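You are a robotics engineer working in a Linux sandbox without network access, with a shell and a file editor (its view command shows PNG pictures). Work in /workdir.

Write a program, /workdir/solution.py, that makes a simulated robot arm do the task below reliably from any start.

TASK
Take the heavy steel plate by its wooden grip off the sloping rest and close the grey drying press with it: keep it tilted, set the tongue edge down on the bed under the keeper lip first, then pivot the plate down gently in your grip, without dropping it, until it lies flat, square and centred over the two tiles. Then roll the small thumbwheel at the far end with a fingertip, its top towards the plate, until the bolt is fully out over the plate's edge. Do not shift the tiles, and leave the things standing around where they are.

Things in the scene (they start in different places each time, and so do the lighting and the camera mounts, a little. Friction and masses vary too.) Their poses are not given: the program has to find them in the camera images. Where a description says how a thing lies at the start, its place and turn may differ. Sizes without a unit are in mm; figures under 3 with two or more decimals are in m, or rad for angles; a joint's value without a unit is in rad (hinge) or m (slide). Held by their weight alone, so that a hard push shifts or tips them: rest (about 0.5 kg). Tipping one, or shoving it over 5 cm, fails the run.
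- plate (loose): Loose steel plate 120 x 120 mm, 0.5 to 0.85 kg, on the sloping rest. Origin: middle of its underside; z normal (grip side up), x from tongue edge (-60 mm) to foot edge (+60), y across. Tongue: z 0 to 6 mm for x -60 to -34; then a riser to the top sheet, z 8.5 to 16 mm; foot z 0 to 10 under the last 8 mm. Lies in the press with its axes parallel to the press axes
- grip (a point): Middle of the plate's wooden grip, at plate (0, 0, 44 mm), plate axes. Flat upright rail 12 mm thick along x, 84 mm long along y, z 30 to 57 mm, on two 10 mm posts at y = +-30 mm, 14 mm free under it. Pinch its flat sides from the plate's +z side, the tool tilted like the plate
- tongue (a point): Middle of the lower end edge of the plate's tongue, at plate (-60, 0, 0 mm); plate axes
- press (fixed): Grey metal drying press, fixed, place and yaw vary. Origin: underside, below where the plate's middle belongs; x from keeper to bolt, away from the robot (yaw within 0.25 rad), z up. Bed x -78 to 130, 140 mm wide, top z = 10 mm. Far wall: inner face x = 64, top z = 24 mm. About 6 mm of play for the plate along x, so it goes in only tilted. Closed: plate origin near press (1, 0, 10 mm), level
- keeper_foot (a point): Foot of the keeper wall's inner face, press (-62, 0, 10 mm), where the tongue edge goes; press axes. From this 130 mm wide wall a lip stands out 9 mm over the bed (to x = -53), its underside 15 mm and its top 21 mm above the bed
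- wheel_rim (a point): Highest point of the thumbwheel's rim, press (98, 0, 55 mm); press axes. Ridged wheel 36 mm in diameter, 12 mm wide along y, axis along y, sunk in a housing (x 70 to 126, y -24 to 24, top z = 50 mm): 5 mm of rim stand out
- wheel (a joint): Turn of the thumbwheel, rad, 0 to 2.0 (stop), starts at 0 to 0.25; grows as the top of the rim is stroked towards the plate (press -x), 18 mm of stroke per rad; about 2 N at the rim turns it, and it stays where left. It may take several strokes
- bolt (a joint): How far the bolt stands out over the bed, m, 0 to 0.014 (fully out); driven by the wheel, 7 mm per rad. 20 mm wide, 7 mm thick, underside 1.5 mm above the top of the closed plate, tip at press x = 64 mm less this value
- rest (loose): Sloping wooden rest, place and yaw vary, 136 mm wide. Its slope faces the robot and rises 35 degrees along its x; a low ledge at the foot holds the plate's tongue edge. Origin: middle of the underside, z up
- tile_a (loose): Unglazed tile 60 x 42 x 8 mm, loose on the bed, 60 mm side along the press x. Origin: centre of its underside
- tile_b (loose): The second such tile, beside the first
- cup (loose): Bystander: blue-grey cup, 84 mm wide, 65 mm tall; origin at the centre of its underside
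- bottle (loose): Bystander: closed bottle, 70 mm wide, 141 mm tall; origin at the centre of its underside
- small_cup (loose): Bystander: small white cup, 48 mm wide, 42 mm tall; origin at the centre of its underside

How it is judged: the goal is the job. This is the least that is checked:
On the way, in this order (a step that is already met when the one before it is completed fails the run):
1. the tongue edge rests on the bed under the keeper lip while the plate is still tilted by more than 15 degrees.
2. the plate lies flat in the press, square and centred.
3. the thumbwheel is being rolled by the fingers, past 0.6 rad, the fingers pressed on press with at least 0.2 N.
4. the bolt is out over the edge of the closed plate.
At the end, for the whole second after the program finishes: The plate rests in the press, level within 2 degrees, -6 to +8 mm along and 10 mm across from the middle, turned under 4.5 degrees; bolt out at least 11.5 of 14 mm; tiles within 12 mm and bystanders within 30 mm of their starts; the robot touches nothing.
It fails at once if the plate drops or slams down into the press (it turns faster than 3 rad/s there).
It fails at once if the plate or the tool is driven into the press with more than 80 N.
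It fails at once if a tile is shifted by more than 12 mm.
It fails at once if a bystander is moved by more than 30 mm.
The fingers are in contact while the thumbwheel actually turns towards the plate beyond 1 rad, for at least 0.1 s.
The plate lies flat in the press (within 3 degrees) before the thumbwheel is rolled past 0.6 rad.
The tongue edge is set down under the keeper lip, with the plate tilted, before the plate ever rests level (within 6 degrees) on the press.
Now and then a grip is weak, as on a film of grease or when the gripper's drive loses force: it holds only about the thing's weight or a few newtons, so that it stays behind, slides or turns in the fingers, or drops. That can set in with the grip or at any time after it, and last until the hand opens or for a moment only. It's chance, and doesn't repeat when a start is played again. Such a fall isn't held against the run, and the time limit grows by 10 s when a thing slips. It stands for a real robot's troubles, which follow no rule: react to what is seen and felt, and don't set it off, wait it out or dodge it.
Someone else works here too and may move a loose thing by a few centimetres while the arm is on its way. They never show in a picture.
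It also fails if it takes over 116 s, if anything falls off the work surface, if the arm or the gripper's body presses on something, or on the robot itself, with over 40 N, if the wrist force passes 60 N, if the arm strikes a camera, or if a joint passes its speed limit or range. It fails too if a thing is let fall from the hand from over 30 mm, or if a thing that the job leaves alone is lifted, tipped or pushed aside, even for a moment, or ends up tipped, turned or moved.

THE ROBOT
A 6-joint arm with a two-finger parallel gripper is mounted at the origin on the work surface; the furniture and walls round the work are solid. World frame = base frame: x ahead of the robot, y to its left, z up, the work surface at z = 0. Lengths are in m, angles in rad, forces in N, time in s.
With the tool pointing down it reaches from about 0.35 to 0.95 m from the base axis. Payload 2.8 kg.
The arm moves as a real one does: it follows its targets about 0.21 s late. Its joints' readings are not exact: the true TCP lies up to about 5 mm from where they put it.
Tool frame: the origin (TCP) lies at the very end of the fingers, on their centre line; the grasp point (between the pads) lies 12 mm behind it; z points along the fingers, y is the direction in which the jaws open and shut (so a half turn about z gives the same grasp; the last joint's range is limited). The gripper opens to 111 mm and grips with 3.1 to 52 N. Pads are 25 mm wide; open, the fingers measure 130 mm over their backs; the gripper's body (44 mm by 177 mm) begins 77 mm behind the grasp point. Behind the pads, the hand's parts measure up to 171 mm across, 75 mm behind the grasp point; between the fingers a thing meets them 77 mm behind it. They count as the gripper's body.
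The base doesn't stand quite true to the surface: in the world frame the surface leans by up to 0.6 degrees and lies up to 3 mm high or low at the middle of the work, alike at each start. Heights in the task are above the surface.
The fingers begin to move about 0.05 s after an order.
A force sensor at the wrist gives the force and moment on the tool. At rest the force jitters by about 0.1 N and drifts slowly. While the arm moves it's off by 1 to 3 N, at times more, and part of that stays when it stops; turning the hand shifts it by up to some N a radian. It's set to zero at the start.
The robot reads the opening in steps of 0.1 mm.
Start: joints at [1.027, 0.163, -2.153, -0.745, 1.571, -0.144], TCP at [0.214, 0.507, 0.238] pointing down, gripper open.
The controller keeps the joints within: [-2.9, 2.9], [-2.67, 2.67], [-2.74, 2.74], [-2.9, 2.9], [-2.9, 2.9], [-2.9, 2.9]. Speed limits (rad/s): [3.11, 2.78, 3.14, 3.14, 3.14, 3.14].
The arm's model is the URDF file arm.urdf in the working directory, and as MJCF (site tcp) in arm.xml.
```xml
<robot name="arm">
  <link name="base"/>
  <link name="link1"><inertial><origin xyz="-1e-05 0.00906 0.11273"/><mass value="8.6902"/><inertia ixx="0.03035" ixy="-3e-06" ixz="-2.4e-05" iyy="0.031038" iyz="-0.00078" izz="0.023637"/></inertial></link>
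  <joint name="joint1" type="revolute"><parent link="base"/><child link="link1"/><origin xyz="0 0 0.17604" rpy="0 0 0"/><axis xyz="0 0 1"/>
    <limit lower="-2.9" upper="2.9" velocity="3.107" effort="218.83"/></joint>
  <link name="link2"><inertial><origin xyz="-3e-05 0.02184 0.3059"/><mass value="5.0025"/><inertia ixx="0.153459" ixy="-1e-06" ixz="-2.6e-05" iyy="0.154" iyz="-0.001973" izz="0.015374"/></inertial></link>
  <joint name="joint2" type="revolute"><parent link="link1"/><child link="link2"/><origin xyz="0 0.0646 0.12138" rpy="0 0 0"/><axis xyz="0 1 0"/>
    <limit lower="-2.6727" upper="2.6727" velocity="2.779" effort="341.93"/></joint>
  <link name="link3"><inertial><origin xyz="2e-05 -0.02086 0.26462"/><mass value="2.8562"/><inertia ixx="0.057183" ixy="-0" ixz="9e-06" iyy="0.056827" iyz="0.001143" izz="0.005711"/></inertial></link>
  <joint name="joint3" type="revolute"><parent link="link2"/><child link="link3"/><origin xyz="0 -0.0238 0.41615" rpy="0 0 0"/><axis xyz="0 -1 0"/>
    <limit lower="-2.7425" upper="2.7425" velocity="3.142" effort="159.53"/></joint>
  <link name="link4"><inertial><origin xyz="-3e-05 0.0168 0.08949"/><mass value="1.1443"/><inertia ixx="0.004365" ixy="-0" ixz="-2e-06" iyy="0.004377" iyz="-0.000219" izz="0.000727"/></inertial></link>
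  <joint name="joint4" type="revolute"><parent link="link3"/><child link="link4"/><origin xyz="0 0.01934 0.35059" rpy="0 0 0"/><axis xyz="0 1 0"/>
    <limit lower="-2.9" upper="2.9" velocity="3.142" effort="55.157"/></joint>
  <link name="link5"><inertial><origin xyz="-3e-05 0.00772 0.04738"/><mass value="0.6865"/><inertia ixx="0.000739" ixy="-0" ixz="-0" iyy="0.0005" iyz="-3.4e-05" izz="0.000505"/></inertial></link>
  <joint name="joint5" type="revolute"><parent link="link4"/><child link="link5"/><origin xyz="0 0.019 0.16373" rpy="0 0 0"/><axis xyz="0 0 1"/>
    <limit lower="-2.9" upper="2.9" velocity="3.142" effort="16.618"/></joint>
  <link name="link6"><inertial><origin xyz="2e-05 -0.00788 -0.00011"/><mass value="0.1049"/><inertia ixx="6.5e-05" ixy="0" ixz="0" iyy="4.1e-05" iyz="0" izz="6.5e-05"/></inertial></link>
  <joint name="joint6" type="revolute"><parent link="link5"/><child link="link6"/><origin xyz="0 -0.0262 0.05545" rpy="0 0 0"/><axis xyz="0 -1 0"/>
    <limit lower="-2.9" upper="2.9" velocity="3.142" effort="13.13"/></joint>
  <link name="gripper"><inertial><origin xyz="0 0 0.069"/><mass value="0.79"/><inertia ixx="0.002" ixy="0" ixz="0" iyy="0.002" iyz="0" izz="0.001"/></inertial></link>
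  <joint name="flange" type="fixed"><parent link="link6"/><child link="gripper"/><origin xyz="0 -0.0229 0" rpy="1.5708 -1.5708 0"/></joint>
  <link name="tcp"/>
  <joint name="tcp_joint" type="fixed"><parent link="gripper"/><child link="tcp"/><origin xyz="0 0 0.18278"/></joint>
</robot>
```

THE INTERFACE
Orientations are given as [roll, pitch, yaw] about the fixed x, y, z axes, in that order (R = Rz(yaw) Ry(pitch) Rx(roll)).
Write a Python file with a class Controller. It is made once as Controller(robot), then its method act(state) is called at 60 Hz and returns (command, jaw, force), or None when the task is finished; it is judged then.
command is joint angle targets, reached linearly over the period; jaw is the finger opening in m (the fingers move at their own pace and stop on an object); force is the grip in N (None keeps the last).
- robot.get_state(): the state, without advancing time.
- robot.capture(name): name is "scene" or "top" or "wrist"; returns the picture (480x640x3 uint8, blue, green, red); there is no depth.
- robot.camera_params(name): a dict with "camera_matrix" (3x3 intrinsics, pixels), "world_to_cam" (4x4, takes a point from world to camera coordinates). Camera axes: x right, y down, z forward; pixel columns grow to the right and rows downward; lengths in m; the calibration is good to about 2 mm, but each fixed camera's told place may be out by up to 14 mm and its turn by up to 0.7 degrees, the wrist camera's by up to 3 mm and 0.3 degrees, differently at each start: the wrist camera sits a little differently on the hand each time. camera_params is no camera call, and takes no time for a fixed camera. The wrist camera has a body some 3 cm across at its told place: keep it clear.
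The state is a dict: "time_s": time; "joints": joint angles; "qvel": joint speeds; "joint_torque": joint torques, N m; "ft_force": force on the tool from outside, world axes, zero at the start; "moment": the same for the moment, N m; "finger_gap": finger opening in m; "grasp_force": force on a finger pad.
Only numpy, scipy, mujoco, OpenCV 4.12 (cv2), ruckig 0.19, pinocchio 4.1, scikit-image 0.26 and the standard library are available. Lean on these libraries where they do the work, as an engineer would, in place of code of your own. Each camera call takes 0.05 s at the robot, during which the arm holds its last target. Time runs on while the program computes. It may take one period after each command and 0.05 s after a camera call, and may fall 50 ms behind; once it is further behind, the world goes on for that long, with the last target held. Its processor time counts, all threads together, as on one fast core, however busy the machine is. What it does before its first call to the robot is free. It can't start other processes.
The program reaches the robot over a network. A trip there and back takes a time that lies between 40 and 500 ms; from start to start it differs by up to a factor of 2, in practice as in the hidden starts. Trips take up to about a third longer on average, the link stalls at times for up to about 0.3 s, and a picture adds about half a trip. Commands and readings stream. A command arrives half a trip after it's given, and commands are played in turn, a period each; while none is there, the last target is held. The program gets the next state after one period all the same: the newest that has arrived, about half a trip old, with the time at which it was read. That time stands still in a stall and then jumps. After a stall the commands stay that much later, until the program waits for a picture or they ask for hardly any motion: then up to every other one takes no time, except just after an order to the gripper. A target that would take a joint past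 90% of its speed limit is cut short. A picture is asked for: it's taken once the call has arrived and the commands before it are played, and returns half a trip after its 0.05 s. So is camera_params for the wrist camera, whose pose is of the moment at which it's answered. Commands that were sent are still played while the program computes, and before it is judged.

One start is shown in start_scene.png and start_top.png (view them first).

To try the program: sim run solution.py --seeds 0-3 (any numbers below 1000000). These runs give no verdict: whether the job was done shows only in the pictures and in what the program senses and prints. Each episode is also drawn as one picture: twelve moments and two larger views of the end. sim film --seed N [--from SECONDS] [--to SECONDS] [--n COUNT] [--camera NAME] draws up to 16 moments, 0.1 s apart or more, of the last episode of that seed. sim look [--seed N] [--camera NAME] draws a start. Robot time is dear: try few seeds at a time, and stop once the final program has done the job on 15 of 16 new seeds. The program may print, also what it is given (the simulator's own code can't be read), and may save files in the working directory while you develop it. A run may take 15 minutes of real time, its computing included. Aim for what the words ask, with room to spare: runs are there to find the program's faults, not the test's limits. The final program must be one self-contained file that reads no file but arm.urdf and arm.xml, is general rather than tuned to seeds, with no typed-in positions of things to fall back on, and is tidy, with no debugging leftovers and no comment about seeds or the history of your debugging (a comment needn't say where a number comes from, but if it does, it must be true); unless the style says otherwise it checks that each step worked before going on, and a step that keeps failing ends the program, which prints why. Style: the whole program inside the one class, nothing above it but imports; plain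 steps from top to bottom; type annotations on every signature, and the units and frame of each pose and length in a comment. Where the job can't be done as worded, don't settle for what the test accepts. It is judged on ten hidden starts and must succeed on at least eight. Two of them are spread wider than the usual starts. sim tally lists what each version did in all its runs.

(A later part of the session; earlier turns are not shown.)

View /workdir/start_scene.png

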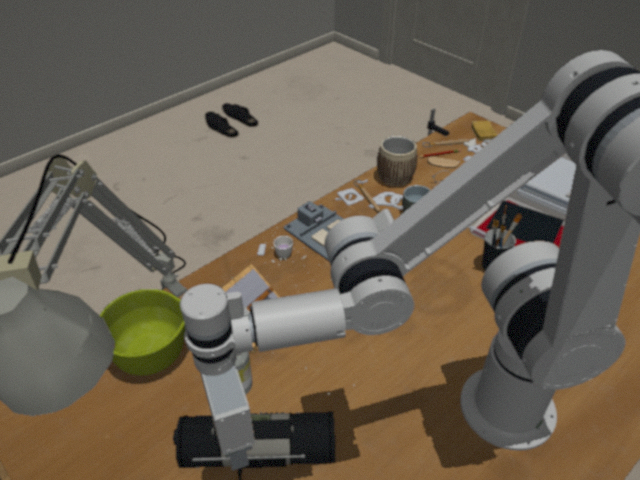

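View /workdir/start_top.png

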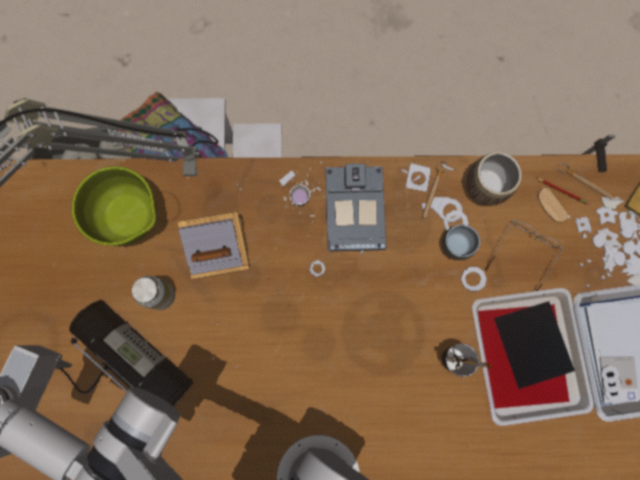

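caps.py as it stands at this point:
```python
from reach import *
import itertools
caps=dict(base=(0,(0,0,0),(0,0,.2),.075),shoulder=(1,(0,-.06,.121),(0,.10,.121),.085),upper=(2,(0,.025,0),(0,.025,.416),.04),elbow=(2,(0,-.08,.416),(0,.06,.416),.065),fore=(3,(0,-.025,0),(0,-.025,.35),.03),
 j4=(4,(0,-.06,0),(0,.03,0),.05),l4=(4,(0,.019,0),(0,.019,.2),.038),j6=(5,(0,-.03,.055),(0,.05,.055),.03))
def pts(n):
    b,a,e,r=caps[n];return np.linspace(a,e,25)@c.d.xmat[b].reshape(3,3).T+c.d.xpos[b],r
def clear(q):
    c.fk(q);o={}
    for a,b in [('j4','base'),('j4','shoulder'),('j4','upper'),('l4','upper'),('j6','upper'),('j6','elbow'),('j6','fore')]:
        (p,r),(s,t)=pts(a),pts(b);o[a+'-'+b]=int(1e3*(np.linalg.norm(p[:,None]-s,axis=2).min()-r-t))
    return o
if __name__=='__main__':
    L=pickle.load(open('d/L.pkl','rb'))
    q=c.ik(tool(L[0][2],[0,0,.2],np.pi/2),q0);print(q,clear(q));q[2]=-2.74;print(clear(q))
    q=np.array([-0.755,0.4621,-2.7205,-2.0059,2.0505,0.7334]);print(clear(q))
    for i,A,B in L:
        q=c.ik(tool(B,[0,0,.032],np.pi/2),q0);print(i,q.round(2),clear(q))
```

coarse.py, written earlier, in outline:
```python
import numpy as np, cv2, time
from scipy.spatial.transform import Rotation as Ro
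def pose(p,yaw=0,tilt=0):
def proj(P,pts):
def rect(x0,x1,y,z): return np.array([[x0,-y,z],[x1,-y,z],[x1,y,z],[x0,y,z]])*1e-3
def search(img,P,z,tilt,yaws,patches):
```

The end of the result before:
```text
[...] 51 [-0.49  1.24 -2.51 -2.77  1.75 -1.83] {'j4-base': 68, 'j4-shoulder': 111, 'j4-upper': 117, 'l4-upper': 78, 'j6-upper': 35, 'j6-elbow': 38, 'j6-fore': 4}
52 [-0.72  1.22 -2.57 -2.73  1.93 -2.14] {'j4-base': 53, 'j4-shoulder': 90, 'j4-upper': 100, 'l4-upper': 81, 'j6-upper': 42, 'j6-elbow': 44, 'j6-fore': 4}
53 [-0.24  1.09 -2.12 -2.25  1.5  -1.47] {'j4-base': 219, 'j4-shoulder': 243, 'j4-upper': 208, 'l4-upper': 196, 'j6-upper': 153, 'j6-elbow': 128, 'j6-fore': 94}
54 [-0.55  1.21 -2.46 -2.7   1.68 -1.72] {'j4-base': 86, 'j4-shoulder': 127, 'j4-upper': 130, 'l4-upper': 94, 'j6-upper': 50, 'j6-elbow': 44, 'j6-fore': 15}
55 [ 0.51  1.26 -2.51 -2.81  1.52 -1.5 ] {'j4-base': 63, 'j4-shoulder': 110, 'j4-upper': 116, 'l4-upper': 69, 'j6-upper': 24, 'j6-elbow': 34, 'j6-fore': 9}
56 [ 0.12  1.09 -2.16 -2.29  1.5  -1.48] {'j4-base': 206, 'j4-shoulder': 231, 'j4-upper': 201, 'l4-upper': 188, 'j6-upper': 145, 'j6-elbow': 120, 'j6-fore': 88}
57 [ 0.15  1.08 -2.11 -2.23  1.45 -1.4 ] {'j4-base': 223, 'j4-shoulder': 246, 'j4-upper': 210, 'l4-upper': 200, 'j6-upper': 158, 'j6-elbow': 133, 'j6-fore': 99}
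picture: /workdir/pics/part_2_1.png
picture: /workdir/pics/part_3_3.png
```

```bash
cd /workdir; cat > dist.py <<'E'
from caps import *
D=pickle.load(open('d/c_554.pkl','rb'));ref=D['top'];P0=D['P']
sift=cv2.SIFT_create(contrastThreshold=.02);mask=np.zeros((480,640),np.uint8);mask[150:430,60:]=255
k0,d0=sift.detectAndCompute(ref,mask);L=[]
for i in [1,2,3]+list(range(10,58)):
    im=cv2.imread(f'tops/{i}.png' if i>9 else f'pics/look_{i}.png');k,d=sift.detectAndCompute(im,None)
    m=[a for a,b in cv2.BFMatcher().knnMatch(d0,d,2) if a.distance<.75*b.distance]
    M,inl=cv2.estimateAffinePartial2D(np.float32([k0[a.queryIdx].pt for a in m]),np.float32([k[a.trainIdx].pt for a in m]),ransacReprojThreshold=3)
    Pi=np.vstack([M,[0,0,1]])@P0
    (_,A),(_,B)=find(im,Pi);L.append((i,A,B,Pi))
    q=c.ik(tool(B,[0,0,.032],np.pi/2),q0);print(i,inl.sum(),A[:2,3],B[:2,3],'r %.3f'%np.hypot(*B[:2,3]),q.round(2),list(clear(q).values()))
pickle.dump(L,open('d/L2.pkl','wb'))
q=c.ik(tool(L[0][2],[0,0,.2],np.pi/2),q0);print(q,clear(q));q[2]=-2.74;print(clear(q))
E
python dist.py
```

```text
1 162 [0.47  0.274] [ 0.522 -0.146] r 0.542 [-0.4   1.22 -2.47 -2.73  1.52 -1.5 ] [82, 124, 128, 88, 43, 41, 17]
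2 738 [ 0.554 -0.178] [0.594 0.282] r 0.658 [ 0.45  1.05 -2.15 -2.16  1.26 -1.09] [216, 234, 203, 213, 174, 149, 114]
3 180 [0.53 0.23] [ 0.582 -0.142] r 0.599 [-0.54  1.06 -2.37 -2.34  1.96 -2.2 ] [139, 160, 155, 167, 136, 111, 72]
10 147 [ 0.582 -0.186] [0.502 0.122] r 0.517 [ 0.02  1.29 -2.54 -2.87  1.7  -1.75] [50, 98, 107, 56, 13, 32, -1]
11 162 [ 0.466 -0.194] [0.494 0.114] r 0.507 [ 0.22  1.23 -2.53 -2.74  1.28 -1.13] [63, 102, 110, 82, 39, 42, 28]
12 144 [0.61  0.158] [ 0.506 -0.222] r 0.553 [-0.7   1.18 -2.48 -2.63  1.86 -2.01] [86, 121, 125, 107, 67, 55, 21]
13 122 [0.562 0.186] [ 0.63 -0.15] r 0.648 [-0.3   1.09 -2.2  -2.31  1.43 -1.37] [192, 218, 193, 182, 139, 114, 85]
14 122 [0.498 0.094] [ 0.654 -0.114] r 0.664 [-0.38  1.08 -2.18 -2.26  1.78 -1.88] [200, 223, 197, 192, 151, 125, 86]
15 47 [ 0.598 -0.146] [0.53  0.146] r 0.550 [ 0.19  1.19 -2.44 -2.66  1.43 -1.36] [95, 133, 135, 104, 60, 50, 31]
16 123 [ 0.538 -0.15 ] [0.546 0.042] r 0.548 [-0.18  1.2  -2.49 -2.68  1.81 -1.93] [81, 119, 123, 96, 55, 48, 14]
17 145 [ 0.574 -0.19 ] [0.498 0.194] r 0.534 [ 0.26  1.23 -2.49 -2.75  1.49 -1.45] [76, 119, 123, 83, 38, 39, 16]
18 172 [0.502 0.238] [ 0.474 -0.094] r 0.483 [-0.44  1.4  -2.62 -3.04  1.72 -1.79] [15, 73, 85, 15, -25, 34, 0]
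19 141 [0.474 0.262] [ 0.654 -0.11 ] r 0.663 [-0.32  1.09 -2.17 -2.3   1.65 -1.68] [200, 225, 198, 185, 142, 116, 82]
20 107 [0.546 0.17 ] [ 0.482 -0.098] r 0.492 [-0.54  1.33 -2.63 -2.91  1.9  -2.08] [23, 69, 82, 39, 1, 31, -12]
21 123 [ 0.53  -0.054] [0.49  0.242] r 0.547 [ 0.5   1.08 -2.43 -2.42  1.17 -0.93] [114, 138, 138, 150, 114, 95, 77]
22 126 [ 0.574 -0.19 ] [0.462 0.262] r 0.531 [ 0.52  1.16 -2.48 -2.59  1.25 -1.07] [90, 122, 126, 115, 74, 62, 48]
23 154 [ 0.526 -0.09 ] [0.638 0.182] r 0.663 [ 0.22  1.08 -2.15 -2.25  1.41 -1.34] [210, 233, 203, 194, 152, 127, 95]
24 50 [0.61 0.13] [ 0.482 -0.166] r 0.510 [-0.49  1.31 -2.55 -2.89  1.58 -1.58] [47, 97, 106, 50, 5, 31, 3]
25 127 [ 0.478 -0.162] [0.55  0.046] r 0.552 [-0.19  1.18 -2.48 -2.64  1.85 -1.99] [86, 121, 125, 105, 64, 54, 19]
26 161 [ 0.59  -0.178] [0.61 0.17] r 0.633 [ 0.29  1.04 -2.21 -2.19  1.22 -1.01] [196, 214, 191, 203, 170, 144, 111]
27 127 [ 0.586 -0.162] [0.566 0.27 ] r 0.627 [ 0.43  1.07 -2.24 -2.29  1.3  -1.16] [182, 205, 185, 187, 146, 121, 93]
28 125 [ 0.602 -0.162] [0.594 0.226] r 0.636 [ 0.33  1.08 -2.22 -2.31  1.35 -1.25] [186, 210, 189, 184, 141, 116, 89]
29 148 [0.57  0.238] [ 0.45  -0.158] r 0.477 [-0.78  1.26 -2.7  -2.77  2.06 -2.43] [16, 45, 61, 59, 27, 41, -4]
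30 109 [ 0.462 -0.222] [0.618 0.218] r 0.655 [ 0.3   1.08 -2.17 -2.26  1.37 -1.27] [204, 227, 199, 194, 152, 127, 96]
31 120 [0.462 0.29 ] [ 0.486 -0.186] r 0.520 [-0.76  1.12 -2.58 -2.52  2.05 -2.42] [63, 85, 95, 107, 89, 78, 39]
32 82 [ 0.602 -0.122] [0.494 0.17 ] r 0.522 [ 0.08  1.27 -2.54 -2.82  1.76 -1.85] [55, 100, 108, 65, 22, 34, -1]
33 87 [0.526 0.074] [ 0.566 -0.126] r 0.580 [-0.53  1.09 -2.42 -2.42  1.95 -2.19] [118, 142, 141, 153, 117, 94, 58]
34 113 [ 0.55  -0.038] [0.478 0.198] r 0.517 [ 0.09  1.26 -2.56 -2.8   1.85 -2.  ] [50, 92, 101, 66, 26, 36, -3]
35 202 [ 0.51  -0.122] [0.466 0.25 ] r 0.529 [ 0.51  1.15 -2.48 -2.57  1.23 -1.03] [90, 121, 125, 119, 79, 66, 52]
36 119 [ 0.526 -0.134] [0.57  0.218] r 0.610 [ 0.27  1.12 -2.3  -2.46  1.48 -1.44] [152, 183, 171, 152, 108, 84, 60]
37 157 [0.494 0.054] [ 0.638 -0.142] r 0.654 [-0.26  1.08 -2.18 -2.27  1.38 -1.29] [202, 225, 198, 192, 149, 124, 94]
38 135 [ 0.526 -0.178] [0.582 0.25 ] r 0.633 [ 0.29  1.11 -2.25 -2.39  1.54 -1.53] [173, 202, 183, 166, 122, 97, 69]
39 152 [ 0.514 -0.114] [0.462 0.158] r 0.488 [ 0.36  1.23 -2.57 -2.74  1.21 -1.01] [51, 88, 98, 77, 36, 42, 31]
40 113 [0.534 0.158] [ 0.506 -0.07 ] r 0.511 [-0.55  1.13 -2.61 -2.55  2.06 -2.44] [53, 75, 87, 100, 81, 73, 34]
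41 154 [ 0.502 -0.082] [0.542 0.122] r 0.556 [ 0.17  1.17 -2.43 -2.6   1.37 -1.28] [104, 140, 139, 117, 73, 59, 41]
42 136 [ 0.586 -0.098] [0.586 0.19 ] r 0.616 [ 0.13  1.12 -2.3  -2.45  1.7  -1.76] [151, 182, 170, 153, 110, 86, 56]
43 128 [ 0.57  -0.198] [0.574 0.11 ] r 0.584 [ 0.15  1.12 -2.35 -2.48  1.35 -1.24] [135, 165, 158, 146, 103, 81, 61]
44 111 [0.57  0.154] [ 0.462 -0.082] r 0.469 [-0.64  1.23 -2.72 -2.71  2.1  -2.54] [12, 36, 52, 64, 37, 48, 4]
45 172 [ 0.534 -0.07 ] [0.454 0.194] r 0.494 [ 0.37  1.29 -2.57 -2.85  1.33 -1.21] [46, 91, 101, 58, 14, 33, 17]
46 92 [0.55  0.194] [ 0.574 -0.078] r 0.579 [-0.28  1.16 -2.39 -2.59  1.6  -1.61] [117, 153, 149, 121, 76, 60, 34]
47 138 [ 0.582 -0.194] [0.474 0.198] r 0.514 [ 0.19  1.3  -2.55 -2.88  1.67 -1.71] [48, 97, 106, 52, 8, 31, 0]
48 161 [ 0.486 -0.11 ] [0.598 0.218] r 0.636 [ 0.33  1.07 -2.21 -2.28  1.32 -1.2 ] [189, 212, 190, 189, 147, 122, 94]
49 113 [ 0.582 -0.118] [0.658 0.206] r 0.689 [ 0.12  1.08 -2.11 -2.2   1.74 -1.82] [226, 248, 211, 204, 164, 138, 97]
50 211 [ 0.542 -0.066] [0.494 0.174] r 0.524 [ 0.12  1.27 -2.53 -2.83  1.71 -1.77] [57, 103, 111, 65, 21, 33, 0]
51 153 [0.554 0.142] [ 0.506 -0.17 ] r 0.534 [-0.59  1.23 -2.52 -2.75  1.8  -1.91] [67, 108, 114, 80, 39, 40, 4]
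52 174 [0.566 0.194] [ 0.478 -0.214] r 0.524 [-0.77  1.2  -2.56 -2.68  1.95 -2.18] [59, 92, 102, 91, 53, 50, 11]
53 104 [0.49 0.27] [ 0.662 -0.086] r 0.668 [-0.23  1.09 -2.15 -2.28  1.53 -1.52] [208, 233, 202, 189, 145, 120, 88]
54 135 [0.566 0.174] [ 0.518 -0.214] r 0.560 [-0.58  1.19 -2.44 -2.67  1.66 -1.7 ] [96, 135, 136, 103, 59, 49, 20]
55 122 [ 0.534 -0.054] [0.458 0.302] r 0.549 [ 0.51  1.19 -2.45 -2.66  1.42 -1.35] [94, 133, 134, 104, 60, 50, 31]
56 132 [ 0.55  -0.114] [0.658 0.114] r 0.668 [ 0.09  1.09 -2.15 -2.27  1.49 -1.45] [210, 234, 203, 191, 148, 123, 91]
57 116 [ 0.486 -0.114] [0.666 0.166] r 0.686 [ 0.17  1.08 -2.1  -2.21  1.48 -1.44] [229, 252, 213, 203, 161, 136, 100]
[-0.3676  0.8893 -2.8934 -2.8197  1.5064 -1.4786] {'j4-base': 13, 'j4-shoulder': -19, 'j4-upper': -3, 'l4-upper': 9, 'j6-upper': -16, 'j6-elbow': 34, 'j6-fore': 10}
{'j4-base': 41, 'j4-shoulder': 30, 'j4-upper': 47, 'l4-upper': 43, 'j6-upper': 0, 'j6-elbow': 34, 'j6-fore': 10}
```

```bash
cd /workdir; cat > lean.py <<'E'
from caps import *
L=pickle.load(open('d/L2.pkl','rb'))
def bottle(img,P):
    c=.004;x0,y0=.15,-.55;n=(200,275);z=.141
    H=P@np.array([[0,c,x0],[c,0,y0],[0,0,z],[0,0,1]])
    hsv=cv2.cvtColor(cv2.GaussianBlur(img,(3,3),0),cv2.COLOR_BGR2HSV).astype(np.float32)/255
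    g=np.clip((.55-hsv[...,1])/.2,0,1);v=hsv[...,2]/np.percentile(hsv[...,2],99)
    W=lambda a:cv2.warpPerspective(a,H,n[::-1],flags=cv2.INTER_LINEAR|cv2.WARP_INVERSE_MAP)
    r=np.hypot(*np.mgrid[-20:21,-20:21])*c
    k=lambda m:(m/m.sum()).astype(np.float32)
    w=W(g*v)
    s=cv2.filter2D(w,-1,k(r<.026))-cv2.filter2D(w,-1,k((r>.036)&(r<.06)))
    _,v,_,(u,w)=cv2.minMaxLoc(s);cv2.circle(s,(u,w),15,0,-1)
    return np.array([x0+c*w,y0+c*u]),v,s.max()
def bclear(q,b):
    T=c.fk(q);o=[]
    S=[pts(n) for n in ('j4','l4','j6')]
    for a,e,r in [((0,-.07,-.11),(0,.07,-.11),.028),((0,-.07,-.16),(0,.07,-.16),.028),((.065,.01,-.163),(0,0,-.19),.025)]:
        S.append((np.linspace(a,e,15)@T[:3,:3].T+T[:3,3],r))
    return int(1e3*min((np.hypot(np.maximum(np.linalg.norm(p[:,:2]-b,axis=1)-.035,0),np.maximum(p[:,2]-.141,0))-r).min() for p,r in S))
def lean(f):
    T=np.eye(4);T[:3,:3]=Ro.from_euler('x',f).as_matrix();T[2,3]=.044;return T
for i,A,B,Pi in L:
    im=cv2.imread(f'tops/{i}.png' if i>9 else f'pics/look_{i}.png');b,v,v2=bottle(im,Pi)
    s='%d %s %.2f %.2f '%(i,b,v,v2)
    for F in (B,A@pose([-.058,0,.01],0,np.radians(27))@pose([.06,0,0])):
      for f in (-35,-20,0,20,35):
        q=c.ik(tool(F@lean(np.radians(f)),[0,0,-.012],np.pi/2),q0);s+='%4d/%3d'%(min(clear(q).values()),bclear(q,b))
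      s+=' |'
    print(s)
E
python lean.py
```

```text
1 [0.31  0.226] 0.94 0.68  119/ 89  65/113  17/152   0/192  21/219 | 164/ 74 159/ 50 106/ 17  22/-14 -12/-28 |
2 [0.45  0.386] 0.89 0.58  163/-23 164/ -9 114/ 24  59/ 58  34/ 81 |  94/312  76/342  78/386 119/430 152/464 |
3 [0.454 0.402] 0.92 0.68   29/339  27/371  72/411 148/453 163/494 | 164/ -7 142/ 29  87/ 82  51/133  50/168 |
10 [0.462 0.354] 0.85 0.61   53/ 68  23/108  -1/163  10/214  60/234 | 108/283  92/315  95/361 129/406 158/440 |
11 [0.494 0.362] 0.89 0.71  136/ 40  99/ 77  28/133 -10/188 -10/226 |  25/357  14/387  32/422  75/460 109/498 |
12 [0.458 0.41 ] 0.91 0.70   33/376  16/407  21/447  95/487 126/523 | 164/ 86 162/112 116/148  80/195  71/226 |
13 [0.486 0.35 ] 0.89 0.59  162/232 133/260  85/305  59/353  62/386 | 164/ -7 155/ 23  99/ 68  57/115  46/148 |
14 [0.43  0.358] 0.89 0.67   91/236  78/271  86/320 126/365 158/398 |  88/ 75  49/112  22/168  44/224  64/262 |
15 [0.458 0.402] 0.86 0.60  149/ 56  94/ 89  31/144  -2/199  -1/238 | 123/300 102/332  96/378 121/423 151/455 |
16 [0.454 0.386] 0.89 0.64   40/165  20/200  14/256  73/312 114/351 |  45/325  41/354  76/393 130/436 158/476 |
17 [0.482 0.33 ] 0.91 0.59  125/ 13  69/ 48  16/ 92  -7/119   4/137 |  85/282  78/314  96/358 142/403 163/440 |
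18 [0.47  0.382] 0.91 0.69   32/269  -9/298 -25/350 -14/407  28/434 | 164/ -8 161/ 21 101/ 59  27/102  -5/128 |
19 [0.45 0.41] 0.89 0.67  123/273  98/306  82/355  98/402 129/433 | 164/ -8 160/ 21 108/ 60  21/104 -12/130 |
20 [0.438 0.406] 0.86 0.66   -3/310 -23/342 -12/396  40/429  72/461 | 163/ 51 131/ 79  79/131  52/185  59/224 |
21 [0.478 0.398] 0.88 0.65  163/ -3 153/ 26  77/ 73   7/120 -10/143 | 117/245  76/271  43/320  52/375  83/416 |
22 [0.314 0.266] 0.91 0.63  159/  1 128/-22  48/-28  -1/-28 -15/ -8 |  61/185  66/215 106/262 158/319 163/373 |
23 [0.45 0.37] 0.88 0.64  163/ 39 143/ 69  95/109  66/150  65/179 | 101/251  65/280  43/327  66/374  91/399 |
24 [0.45  0.378] 0.89 0.66   86/298  38/335   3/372 -15/407  17/430 | 162/ 92 138/110 103/154  93/205 106/243 |
25 [0.47  0.346] 0.89 0.72   35/129  17/166  19/222  90/277 124/308 |  27/308  15/338  30/382  73/419 105/455 |
26 [0.43  0.418] 0.87 0.60  163/ 70 164/ 89 111/129  47/172  16/195 |  64/351  72/383 113/428 161/478 163/524 |
27 [0.454 0.378] 0.91 0.59  163/-23 156/  4  93/ 38  41/ 71  22/ 94 |  70/308  71/340 104/384 154/431 163/472 |
28 [0.478 0.41 ] 0.91 0.62  163/ 16 147/ 38  89/ 83  47/132  36/169 |  72/347  77/379 114/423 159/471 163/512 |
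29 [0.454 0.378] 0.91 0.68  -39/361 -40/395  -4/421  53/461 118/509 | 163/ -6 140/ 23 102/ 68  86/115  96/148 |
30 [0.414 0.386] 0.81 0.71  163/ 30 149/ 55  96/101  59/141  51/165 |  35/343  20/370  35/408  80/452 107/495 |
31 [0.462 0.45 ] 0.91 0.66   -6/436  -3/462  39/495 100/540 156/590 | 164/ -8 165/ 24 118/ 74  27/122  -9/148 |
32 [0.47 0.33] 0.88 0.69   40/ 54  18/ 87  -1/121  36/147  77/163 | 120/229 100/261  96/306 122/349 152/380 |
33 [0.47  0.402] 0.84 0.66   25/342  18/374  58/411 141/450 163/488 | 140/123 110/152  51/204  23/260  35/300 |
34 [0.454 0.342] 0.88 0.64   21/ 60   5/ 83  -3/111  61/133  88/147 |  66/188  51/219  60/273 111/330 133/364 |
35 [0.454 0.418] 0.91 0.65  162/ -2 130/ 38  52/ 90   0/138 -11/161 |  80/325  50/358  36/400  73/436  92/464 |
36 [0.442 0.366] 0.88 0.63  150/  0 108/ 27  60/ 72  41/120  54/155 |  48/296  37/323  59/362 110/402 136/438 |
37 [0.466 0.402] 0.90 0.65  163/268 146/292  94/334  59/382  53/417 |  75/158  39/193  14/248  41/304  59/343 |
38 [0.434 0.398] 0.89 0.63  142/  6 105/ 35  69/ 83  63/134  84/170 |  31/348  33/376  84/416 136/464 164/511 |
39 [0.478 0.402] 0.88 0.64  135/ 42  93/ 80  31/137 -28/192 -24/230 |  18/337  14/371  70/419 112/458 158/497 |
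40 [0.49  0.374] 0.90 0.72  -14/298  -6/334  34/386  92/424 152/441 | 164/ 14 153/ 48  85/102  30/155  11/192 |
41 [0.45  0.382] 0.93 0.68  161/ 64 112/ 87  41/135   0/189  -9/227 |  25/275  14/307  37/361  80/407 116/440 |
42 [0.414 0.338] 0.88 0.62   92/ 18  67/ 48  56/ 99  85/151 130/189 |  72/227  68/257  93/300 145/345 163/383 |
43 [0.434 0.326] 0.89 0.65  163/ 35 130/ 67  61/103  16/146   4/177 |  46/286  60/316 115/360 164/412 164/462 |
44 [0.47 0.41] 0.91 0.68  -47/351 -41/387   4/437  58/471 132/488 | 164/ 72 160/ 91 102/136  53/187  37/225 |
45 [0.45 0.39] 0.87 0.65  115/ 20  79/ 63  14/118 -22/168 -11/192 |  42/270  32/302  59/355 107/401 138/433 |
46 [0.494 0.342] 0.88 0.63  109/206  68/235  34/281  38/335  75/376 | 164/ -8 141/ 21  88/ 66  57/112  57/141 |
47 [0.478 0.39 ] 0.92 0.63   60/ 85  26/118   0/151   0/177  53/192 |  97/330  87/362  99/408 138/454 162/490 |
48 [0.446 0.346] 0.91 0.64  163/-23 154/  2  94/ 49  47/ 82  31/106 |  17/264  10/296  29/350  70/389 108/424 |
49 [0.47  0.394] 0.87 0.66  111/ 55  96/ 87  97/141 126/196 154/235 |  92/300  78/331  87/374 129/417 160/449 |
50 [0.43  0.398] 0.90 0.64   53/ 68  24/108   0/162  20/213  69/232 |  33/283  30/315  72/364 122/403 156/441 |
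51 [0.482 0.322] 0.90 0.66   37/283  17/311   4/361  59/395  98/422 | 164/  2 154/ 28  91/ 73  41/121  28/155 |
52 [0.474 0.414] 0.88 0.74   10/404   4/432  11/467  85/507 121/550 | 164/ 43 165/ 60 116/102  55/151  26/184 |
53 [0.422 0.398] 0.90 0.67  152/230 120/261  88/309  81/358  98/391 | 164/ -8 150/ 21  83/ 57  33/ 99  19/124 |
54 [0.454 0.33 ] 0.89 0.68   82/277  47/307  20/349  38/389  90/416 | 164/ -6 159/ 32 101/ 66  55/107  41/131 |
55 [0.626 0.27 ] 0.91 0.65  150/156  96/152  31/143  -3/129  -5/116 | 128/147  87/182  47/237  47/293  82/331 |
56 [0.494 0.33 ] 0.86 0.68  159/ 59 129/ 81  91/119  76/166  86/203 |  57/247  49/279  73/332 129/382 151/413 |
57 [0.494 0.338] 0.91 0.64  162/ 26 137/ 60 100/ 93  84/137  92/169 |  46/251  24/282  17/336  55/393  77/425 |
```

```bash
cd /workdir; cat > fit0.py <<'E'
import numpy as np,cv2,pickle,time,itertools
from scipy.optimize import least_squares
from scipy.ndimage import map_coordinates
from coarse import pose,proj,Ro
np.set_printoptions(precision=2,suppress=True,linewidth=150)
PRESS=np.array([[-78,130,70,0,10],[-78,-53,65,10,31],[70,126,24,10,50],[64,70,65,10,24]])*1e-3
PLATE=np.array([[-60,-34,60,0,6],[-34,60,60,8.5,16],[52,60,60,0,10]])*1e-3
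RAIL=np.array([[-6,6,42,30,57]])*1e-3
def corners(b): return np.array(list(itertools.product(b[:2],(-b[2],b[2]),b[3:])))
def nudge(v):
    T=np.eye(4);T[:3,:3]=Ro.from_rotvec(v[3:]).as_matrix();T[:3,3]=v[:3];return T
def mask(P,boxes):
    m=np.zeros((480,640),np.uint8)
    for b in boxes: cv2.fillConvexPoly(m,cv2.convexHull((proj(P,corners(b))*16).astype(np.int32)),1,shift=4)
    return m
def outline(P,boxes):
    X=[];N=[]
    for b in boxes:
        c=corners(b);u=proj(P,c);h=cv2.convexHull(u.astype(np.float32),returnPoints=False)[:,0]
        for i,j in zip(h,np.roll(h,-1)):
            l=np.linalg.norm(c[j]-c[i]);t=np.arange(.005,l-.004,.003)/l;d=(u[j]-u[i])/np.linalg.norm(u[j]-u[i])
            X.append(c[i]+t[:,None]*(c[j]-c[i]));N.append(np.tile([d[1],-d[0]],(len(t),1)))
    return np.vstack(X),np.vstack(N)
def at(m,u,order=0,c=1): return map_coordinates(m,[u[...,1],u[...,0]],order=order,cval=c)
def edges(v,P,grey,wood,R):
    X,N=outline(P,grey);g=mask(P,grey);w=mask(P,wood);u=proj(P,X)
    ok=(at(g|w,u+3*N)==0)&(at(w,u-3*N)==0);X,N,S=X[ok],N[ok],np.ones(ok.sum())
    if len(wood):
        X2,N2=outline(P,wood);ok=at(g,proj(P,X2)+4*N2)==1
        X,N,S=np.r_[X,X2[ok]],np.r_[N,N2[ok]],np.r_[S,-np.ones(ok.sum())]
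    u=proj(P,X);ok=at(v['hand'],u)==0;X,N,S,u=X[ok],N[ok],S[ok],u[ok]
    s=np.arange(-R-2,R+2.1,.5);pr=at(v['w'],u[:,None]+s[:,None]*N[:,None],1,0)*S[:,None]
    d=pr[:,6:]-pr[:,:-6];s=s[3:-3];k=(d*(1-.3*np.abs(s)/R))[:,1:-1].argmax(1)+1;r=np.arange(len(k))
    a,b,c=d[r,k-1],d[r,k],d[r,k+1];off=s[k]+.5*np.clip(.5*(a-c)/np.minimum(a-2*b+c,-1e-6),-1,1)
    ok=b>.09
    return X[ok],N[ok],(u+off[:,None]*N)[ok],len(k)
def view(s):
    f=cv2.GaussianBlur(s['im'].astype(np.float32),(0,0),.7);h=np.zeros((480,640),np.uint8);h[392:]=1
    Pc=s['p']['camera_matrix']@(s['p']['world_to_cam']@s['T'])[:3]
    for sg in (1,-1):
        g=s['gap']/2;pts=np.array([[x,sg*y,z] for x in (-.016,.016) for y,z in ((g-.003,.003),(g+.009,.003),(g-.003,-.06),(g+.022,-.06))])
        cv2.fillConvexPoly(h,cv2.convexHull(proj(Pc,pts).astype(np.int32)),1)
    return dict(w=(f[...,2]-f[...,0])/(f[...,2]+f[...,0]+8),hand=h,T=s['T'],K=s['p']['camera_matrix'],M=np.linalg.inv(s['p']['world_to_cam']@s['T']),im=s['im'])
def fit(vs,T0,grey,wood,sd,csd,Rs=(40,25,12,6,3,3),M0=np.eye(4)):
    x=np.zeros(12);sd=np.r_[sd,csd]
    Ps=lambda x:[v['K']@(np.linalg.inv(v['T']@v['M']@M0@nudge(x[6:]))@T0@nudge(x[:6]))[:3] for v in vs]
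    for R in Rs:
        E=[edges(v,P,grey,wood,R) for v,P in zip(vs,Ps(x))]
        res=lambda x:np.concatenate([((proj(P,X)-U)*N).sum(1) for P,(X,N,U,n) in zip(Ps(x),E)])
        for it in range(4):
            r=res(x);J=np.array([(res(x+1e-3*sd*e)-r)/1e-3 for e in np.eye(12)]).T
            w=1/(1+(r/(R/4))**2)/9
            x=x-sd*np.linalg.solve(J.T@(w[:,None]*J)+np.eye(12),J.T@(w*r)+x/sd)
    r=res(x)
    return T0@nudge(x[:6]),M0@nudge(x[6:]),(np.abs(r)<1.5).sum()/sum(e[3] for e in E),np.median(np.abs(r)),Ps(x),E
def show(T): return np.r_[T[:3,3]*1e3,Ro.from_matrix(T[:3,:3]).as_euler('ZYX',degrees=True)]
def draw(v,P,boxes,E):
    im=cv2.resize(v['im'],None,fx=2,fy=2,interpolation=cv2.INTER_CUBIC);im[cv2.resize(v['hand'],None,fx=2,fy=2)>0,0]=150
    for b in boxes:
        u=(proj(P,corners(b))*2+.5)
        for i,j in itertools.combinations(range(8),2):
            if i^j in(1,2,4) and (i|j)&1: cv2.line(im,(u[i]*16).astype(int),(u[j]*16).astype(int),(0,255,0),1,cv2.LINE_AA,4)
    for u in E[2]: cv2.circle(im,(u*2+1).astype(int),1,(0,0,255),-1)
    return im[60:820,200:1100]
if __name__=='__main__':
  out=[]
  for n in (518,554):
    D=pickle.load(open(f'd/c_{n}.pkl','rb'));V=[view(s) for s in D['shots']]
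    sd=[.03,.03,.004,.008,.008,.1];Z=[1e-6]*6
    T=fit(V[:1],D['A'],PRESS,[],sd,Z)[0]
    for v in V[:5]:
        r=fit([v],T,PRESS,[],sd,Z,(12,6,3,3));print(show(r[0]),r[2:4])
    for idx in ([0,1,2,3,4],[0,4],[1,2],[0,2,4],[1,2,4]):
        t=time.time();r=fit([V[i] for i in idx],T,PRESS,[],sd,[.002]*3+[.003]*3,(12,6,3,3));print(idx,show(r[0]),show(r[1]),r[2:4],time.time()-t)
    out.append(draw(V[1],r[4][0],PRESS,r[5][0]));M=r[1]
    for v in V[5:]:
        r=fit([v],D['B'],PLATE,RAIL,[.03,.03,.03,.02,.02,.1],Z,M0=M);print(show(r[0]),r[2:4])
    out.append(draw(v,r[4][0],np.r_[PLATE,RAIL],r[5][0]))
  cv2.imwrite('m.png',np.vstack([np.hstack(out[:2]),np.hstack(out[2:])]))
E
python fit0.py
```

View /workdir/m.png

```text
[522.79 222.78   3.24   2.05  -0.12   0.26] (np.float64(0.9583333333333334), np.float64(0.12817259585673724))
[522.6  222.65   3.11   2.06  -0.09   0.39] (np.float64(0.9459459459459459), np.float64(0.13872796898423778))
[521.13 222.82   4.36   2.06   0.1    0.12] (np.float64(0.9911111111111112), np.float64(0.36784569523784444))
[520.42 222.48   2.49   2.11  -0.09   0.14] (np.float64(0.9312977099236641), np.float64(0.08793559839382781))
[520.54 225.61   3.75   2.13  -0.17   0.09] (np.float64(0.9583333333333334), np.float64(0.20696789713593744))
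[0, 1, 2, 3, 4] [521.66 224.13   3.32   1.94   0.02   0.43] [-1.13 -1.15 -0.22  0.12 -0.01  0.04] (np.float64(0.919917864476386), np.float64(0.2801936690367504)) 0.10308003425598145
[0, 4] [521.7  224.23   3.32   2.07  -0.24   0.26] [-0.88 -1.24 -0.24  0.   -0.03  0.04] (np.float64(0.9561200923787528), np.float64(0.19277140350102479)) 0.0441746711730957
[1, 2] [522.05 223.48   3.44   2.03   0.01   0.41] [-0.47 -0.71 -0.08  0.   -0.02  0.02] (np.float64(0.941747572815534), np.float64(0.2683934301277128)) 0.043570518493652344
[0, 2, 4] [521.82 224.15   3.61   2.05  -0.08   0.25] [-1.33 -0.77 -0.05  0.02  0.02  0.1 ] (np.float64(0.9390243902439024), np.float64(0.25778521337146776)) 0.06466555595397949
[1, 2, 4] [521.63 224.     3.27   2.06  -0.12   0.39] [-0.99 -0.91 -0.17  0.01 -0.01  0.1 ] (np.float64(0.9012738853503185), np.float64(0.2369785897359007)) 0.06501364707946777
[ 569.93 -143.19   64.07   10.09  -35.75   -0.15] (np.float64(0.8801652892561983), np.float64(0.39283969779407213))
[ 569.35 -142.51   64.45   10.21  -35.2     0.18] (np.float64(0.9354838709677419), np.float64(0.42874605678028804))
[ 569.   -141.96   62.99   10.22  -35.06   -0.07] (np.float64(0.7937219730941704), np.float64(0.3425196640820016))
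[ 546.11 -184.38    2.26  -12.16   -0.13    0.13] (np.float64(0.9475982532751092), np.float64(0.12996901428038643))
[ 545.52 -184.09    2.04  -12.1    -0.17    0.24] (np.float64(0.9459459459459459), np.float64(0.14752156942749703))
[ 541.46 -182.37    2.77  -12.1    -0.14    0.06] (np.float64(0.9748743718592965), np.float64(0.12414074061463884))
[ 539.79 -181.51    1.63  -12.02   -0.05    0.06] (np.float64(0.9142857142857143), np.float64(0.15237419367939242))
[ 542.76 -177.25    2.83  -12.17   -0.15    0.12] (np.float64(0.9330143540669856), np.float64(0.10759649107429929))
[0, 1, 2, 3, 4] [ 544.43 -180.85    2.35  -12.01   -0.08    0.34] [-1.2  -2.34 -0.53 -0.1  -0.16  0.12] (np.float64(0.8995680345572354), np.float64(0.28172095530445695)) 0.07946467399597168
[0, 4] [ 544.47 -180.77    2.41  -12.17   -0.17    0.2 ] [-1.83 -2.44 -0.54 -0.   -0.08  0.1 ] (np.float64(0.9453302961275627), np.float64(0.1466759941405299)) 0.02816915512084961
[1, 2] [ 544.39 -181.22    2.2   -12.11   -0.21    0.28] [-1.35 -2.25 -0.55 -0.   -0.07  0.05] (np.float64(0.9609375), np.float64(0.17562932698746272)) 0.027314186096191406
[0, 2, 4] [ 544.58 -180.76    2.49  -12.15   -0.18    0.19] [-1.64 -2.07 -0.43 -0.01 -0.11  0.15] (np.float64(0.957680250783699), np.float64(0.1893150047210419)) 0.040235042572021484
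[1, 2, 4] [ 544.42 -180.81    2.46  -12.1    -0.04    0.29] [-1.47 -2.21 -0.47 -0.01 -0.12  0.12] (np.float64(0.9477234401349073), np.float64(0.2896242766716024)) 0.03915214538574219
[580.7  272.83  61.4   -9.28 -35.16   1.12] (np.float64(0.9395161290322581), np.float64(0.40212651862006676))
[581.54 272.22  61.08  -9.27 -35.41   1.22] (np.float64(0.7372881355932204), np.float64(0.25787107460632064))
[585.34 271.17  54.67  -9.58 -35.41   1.37] (np.float64(0.8104265402843602), np.float64(0.20702552548780967))
```

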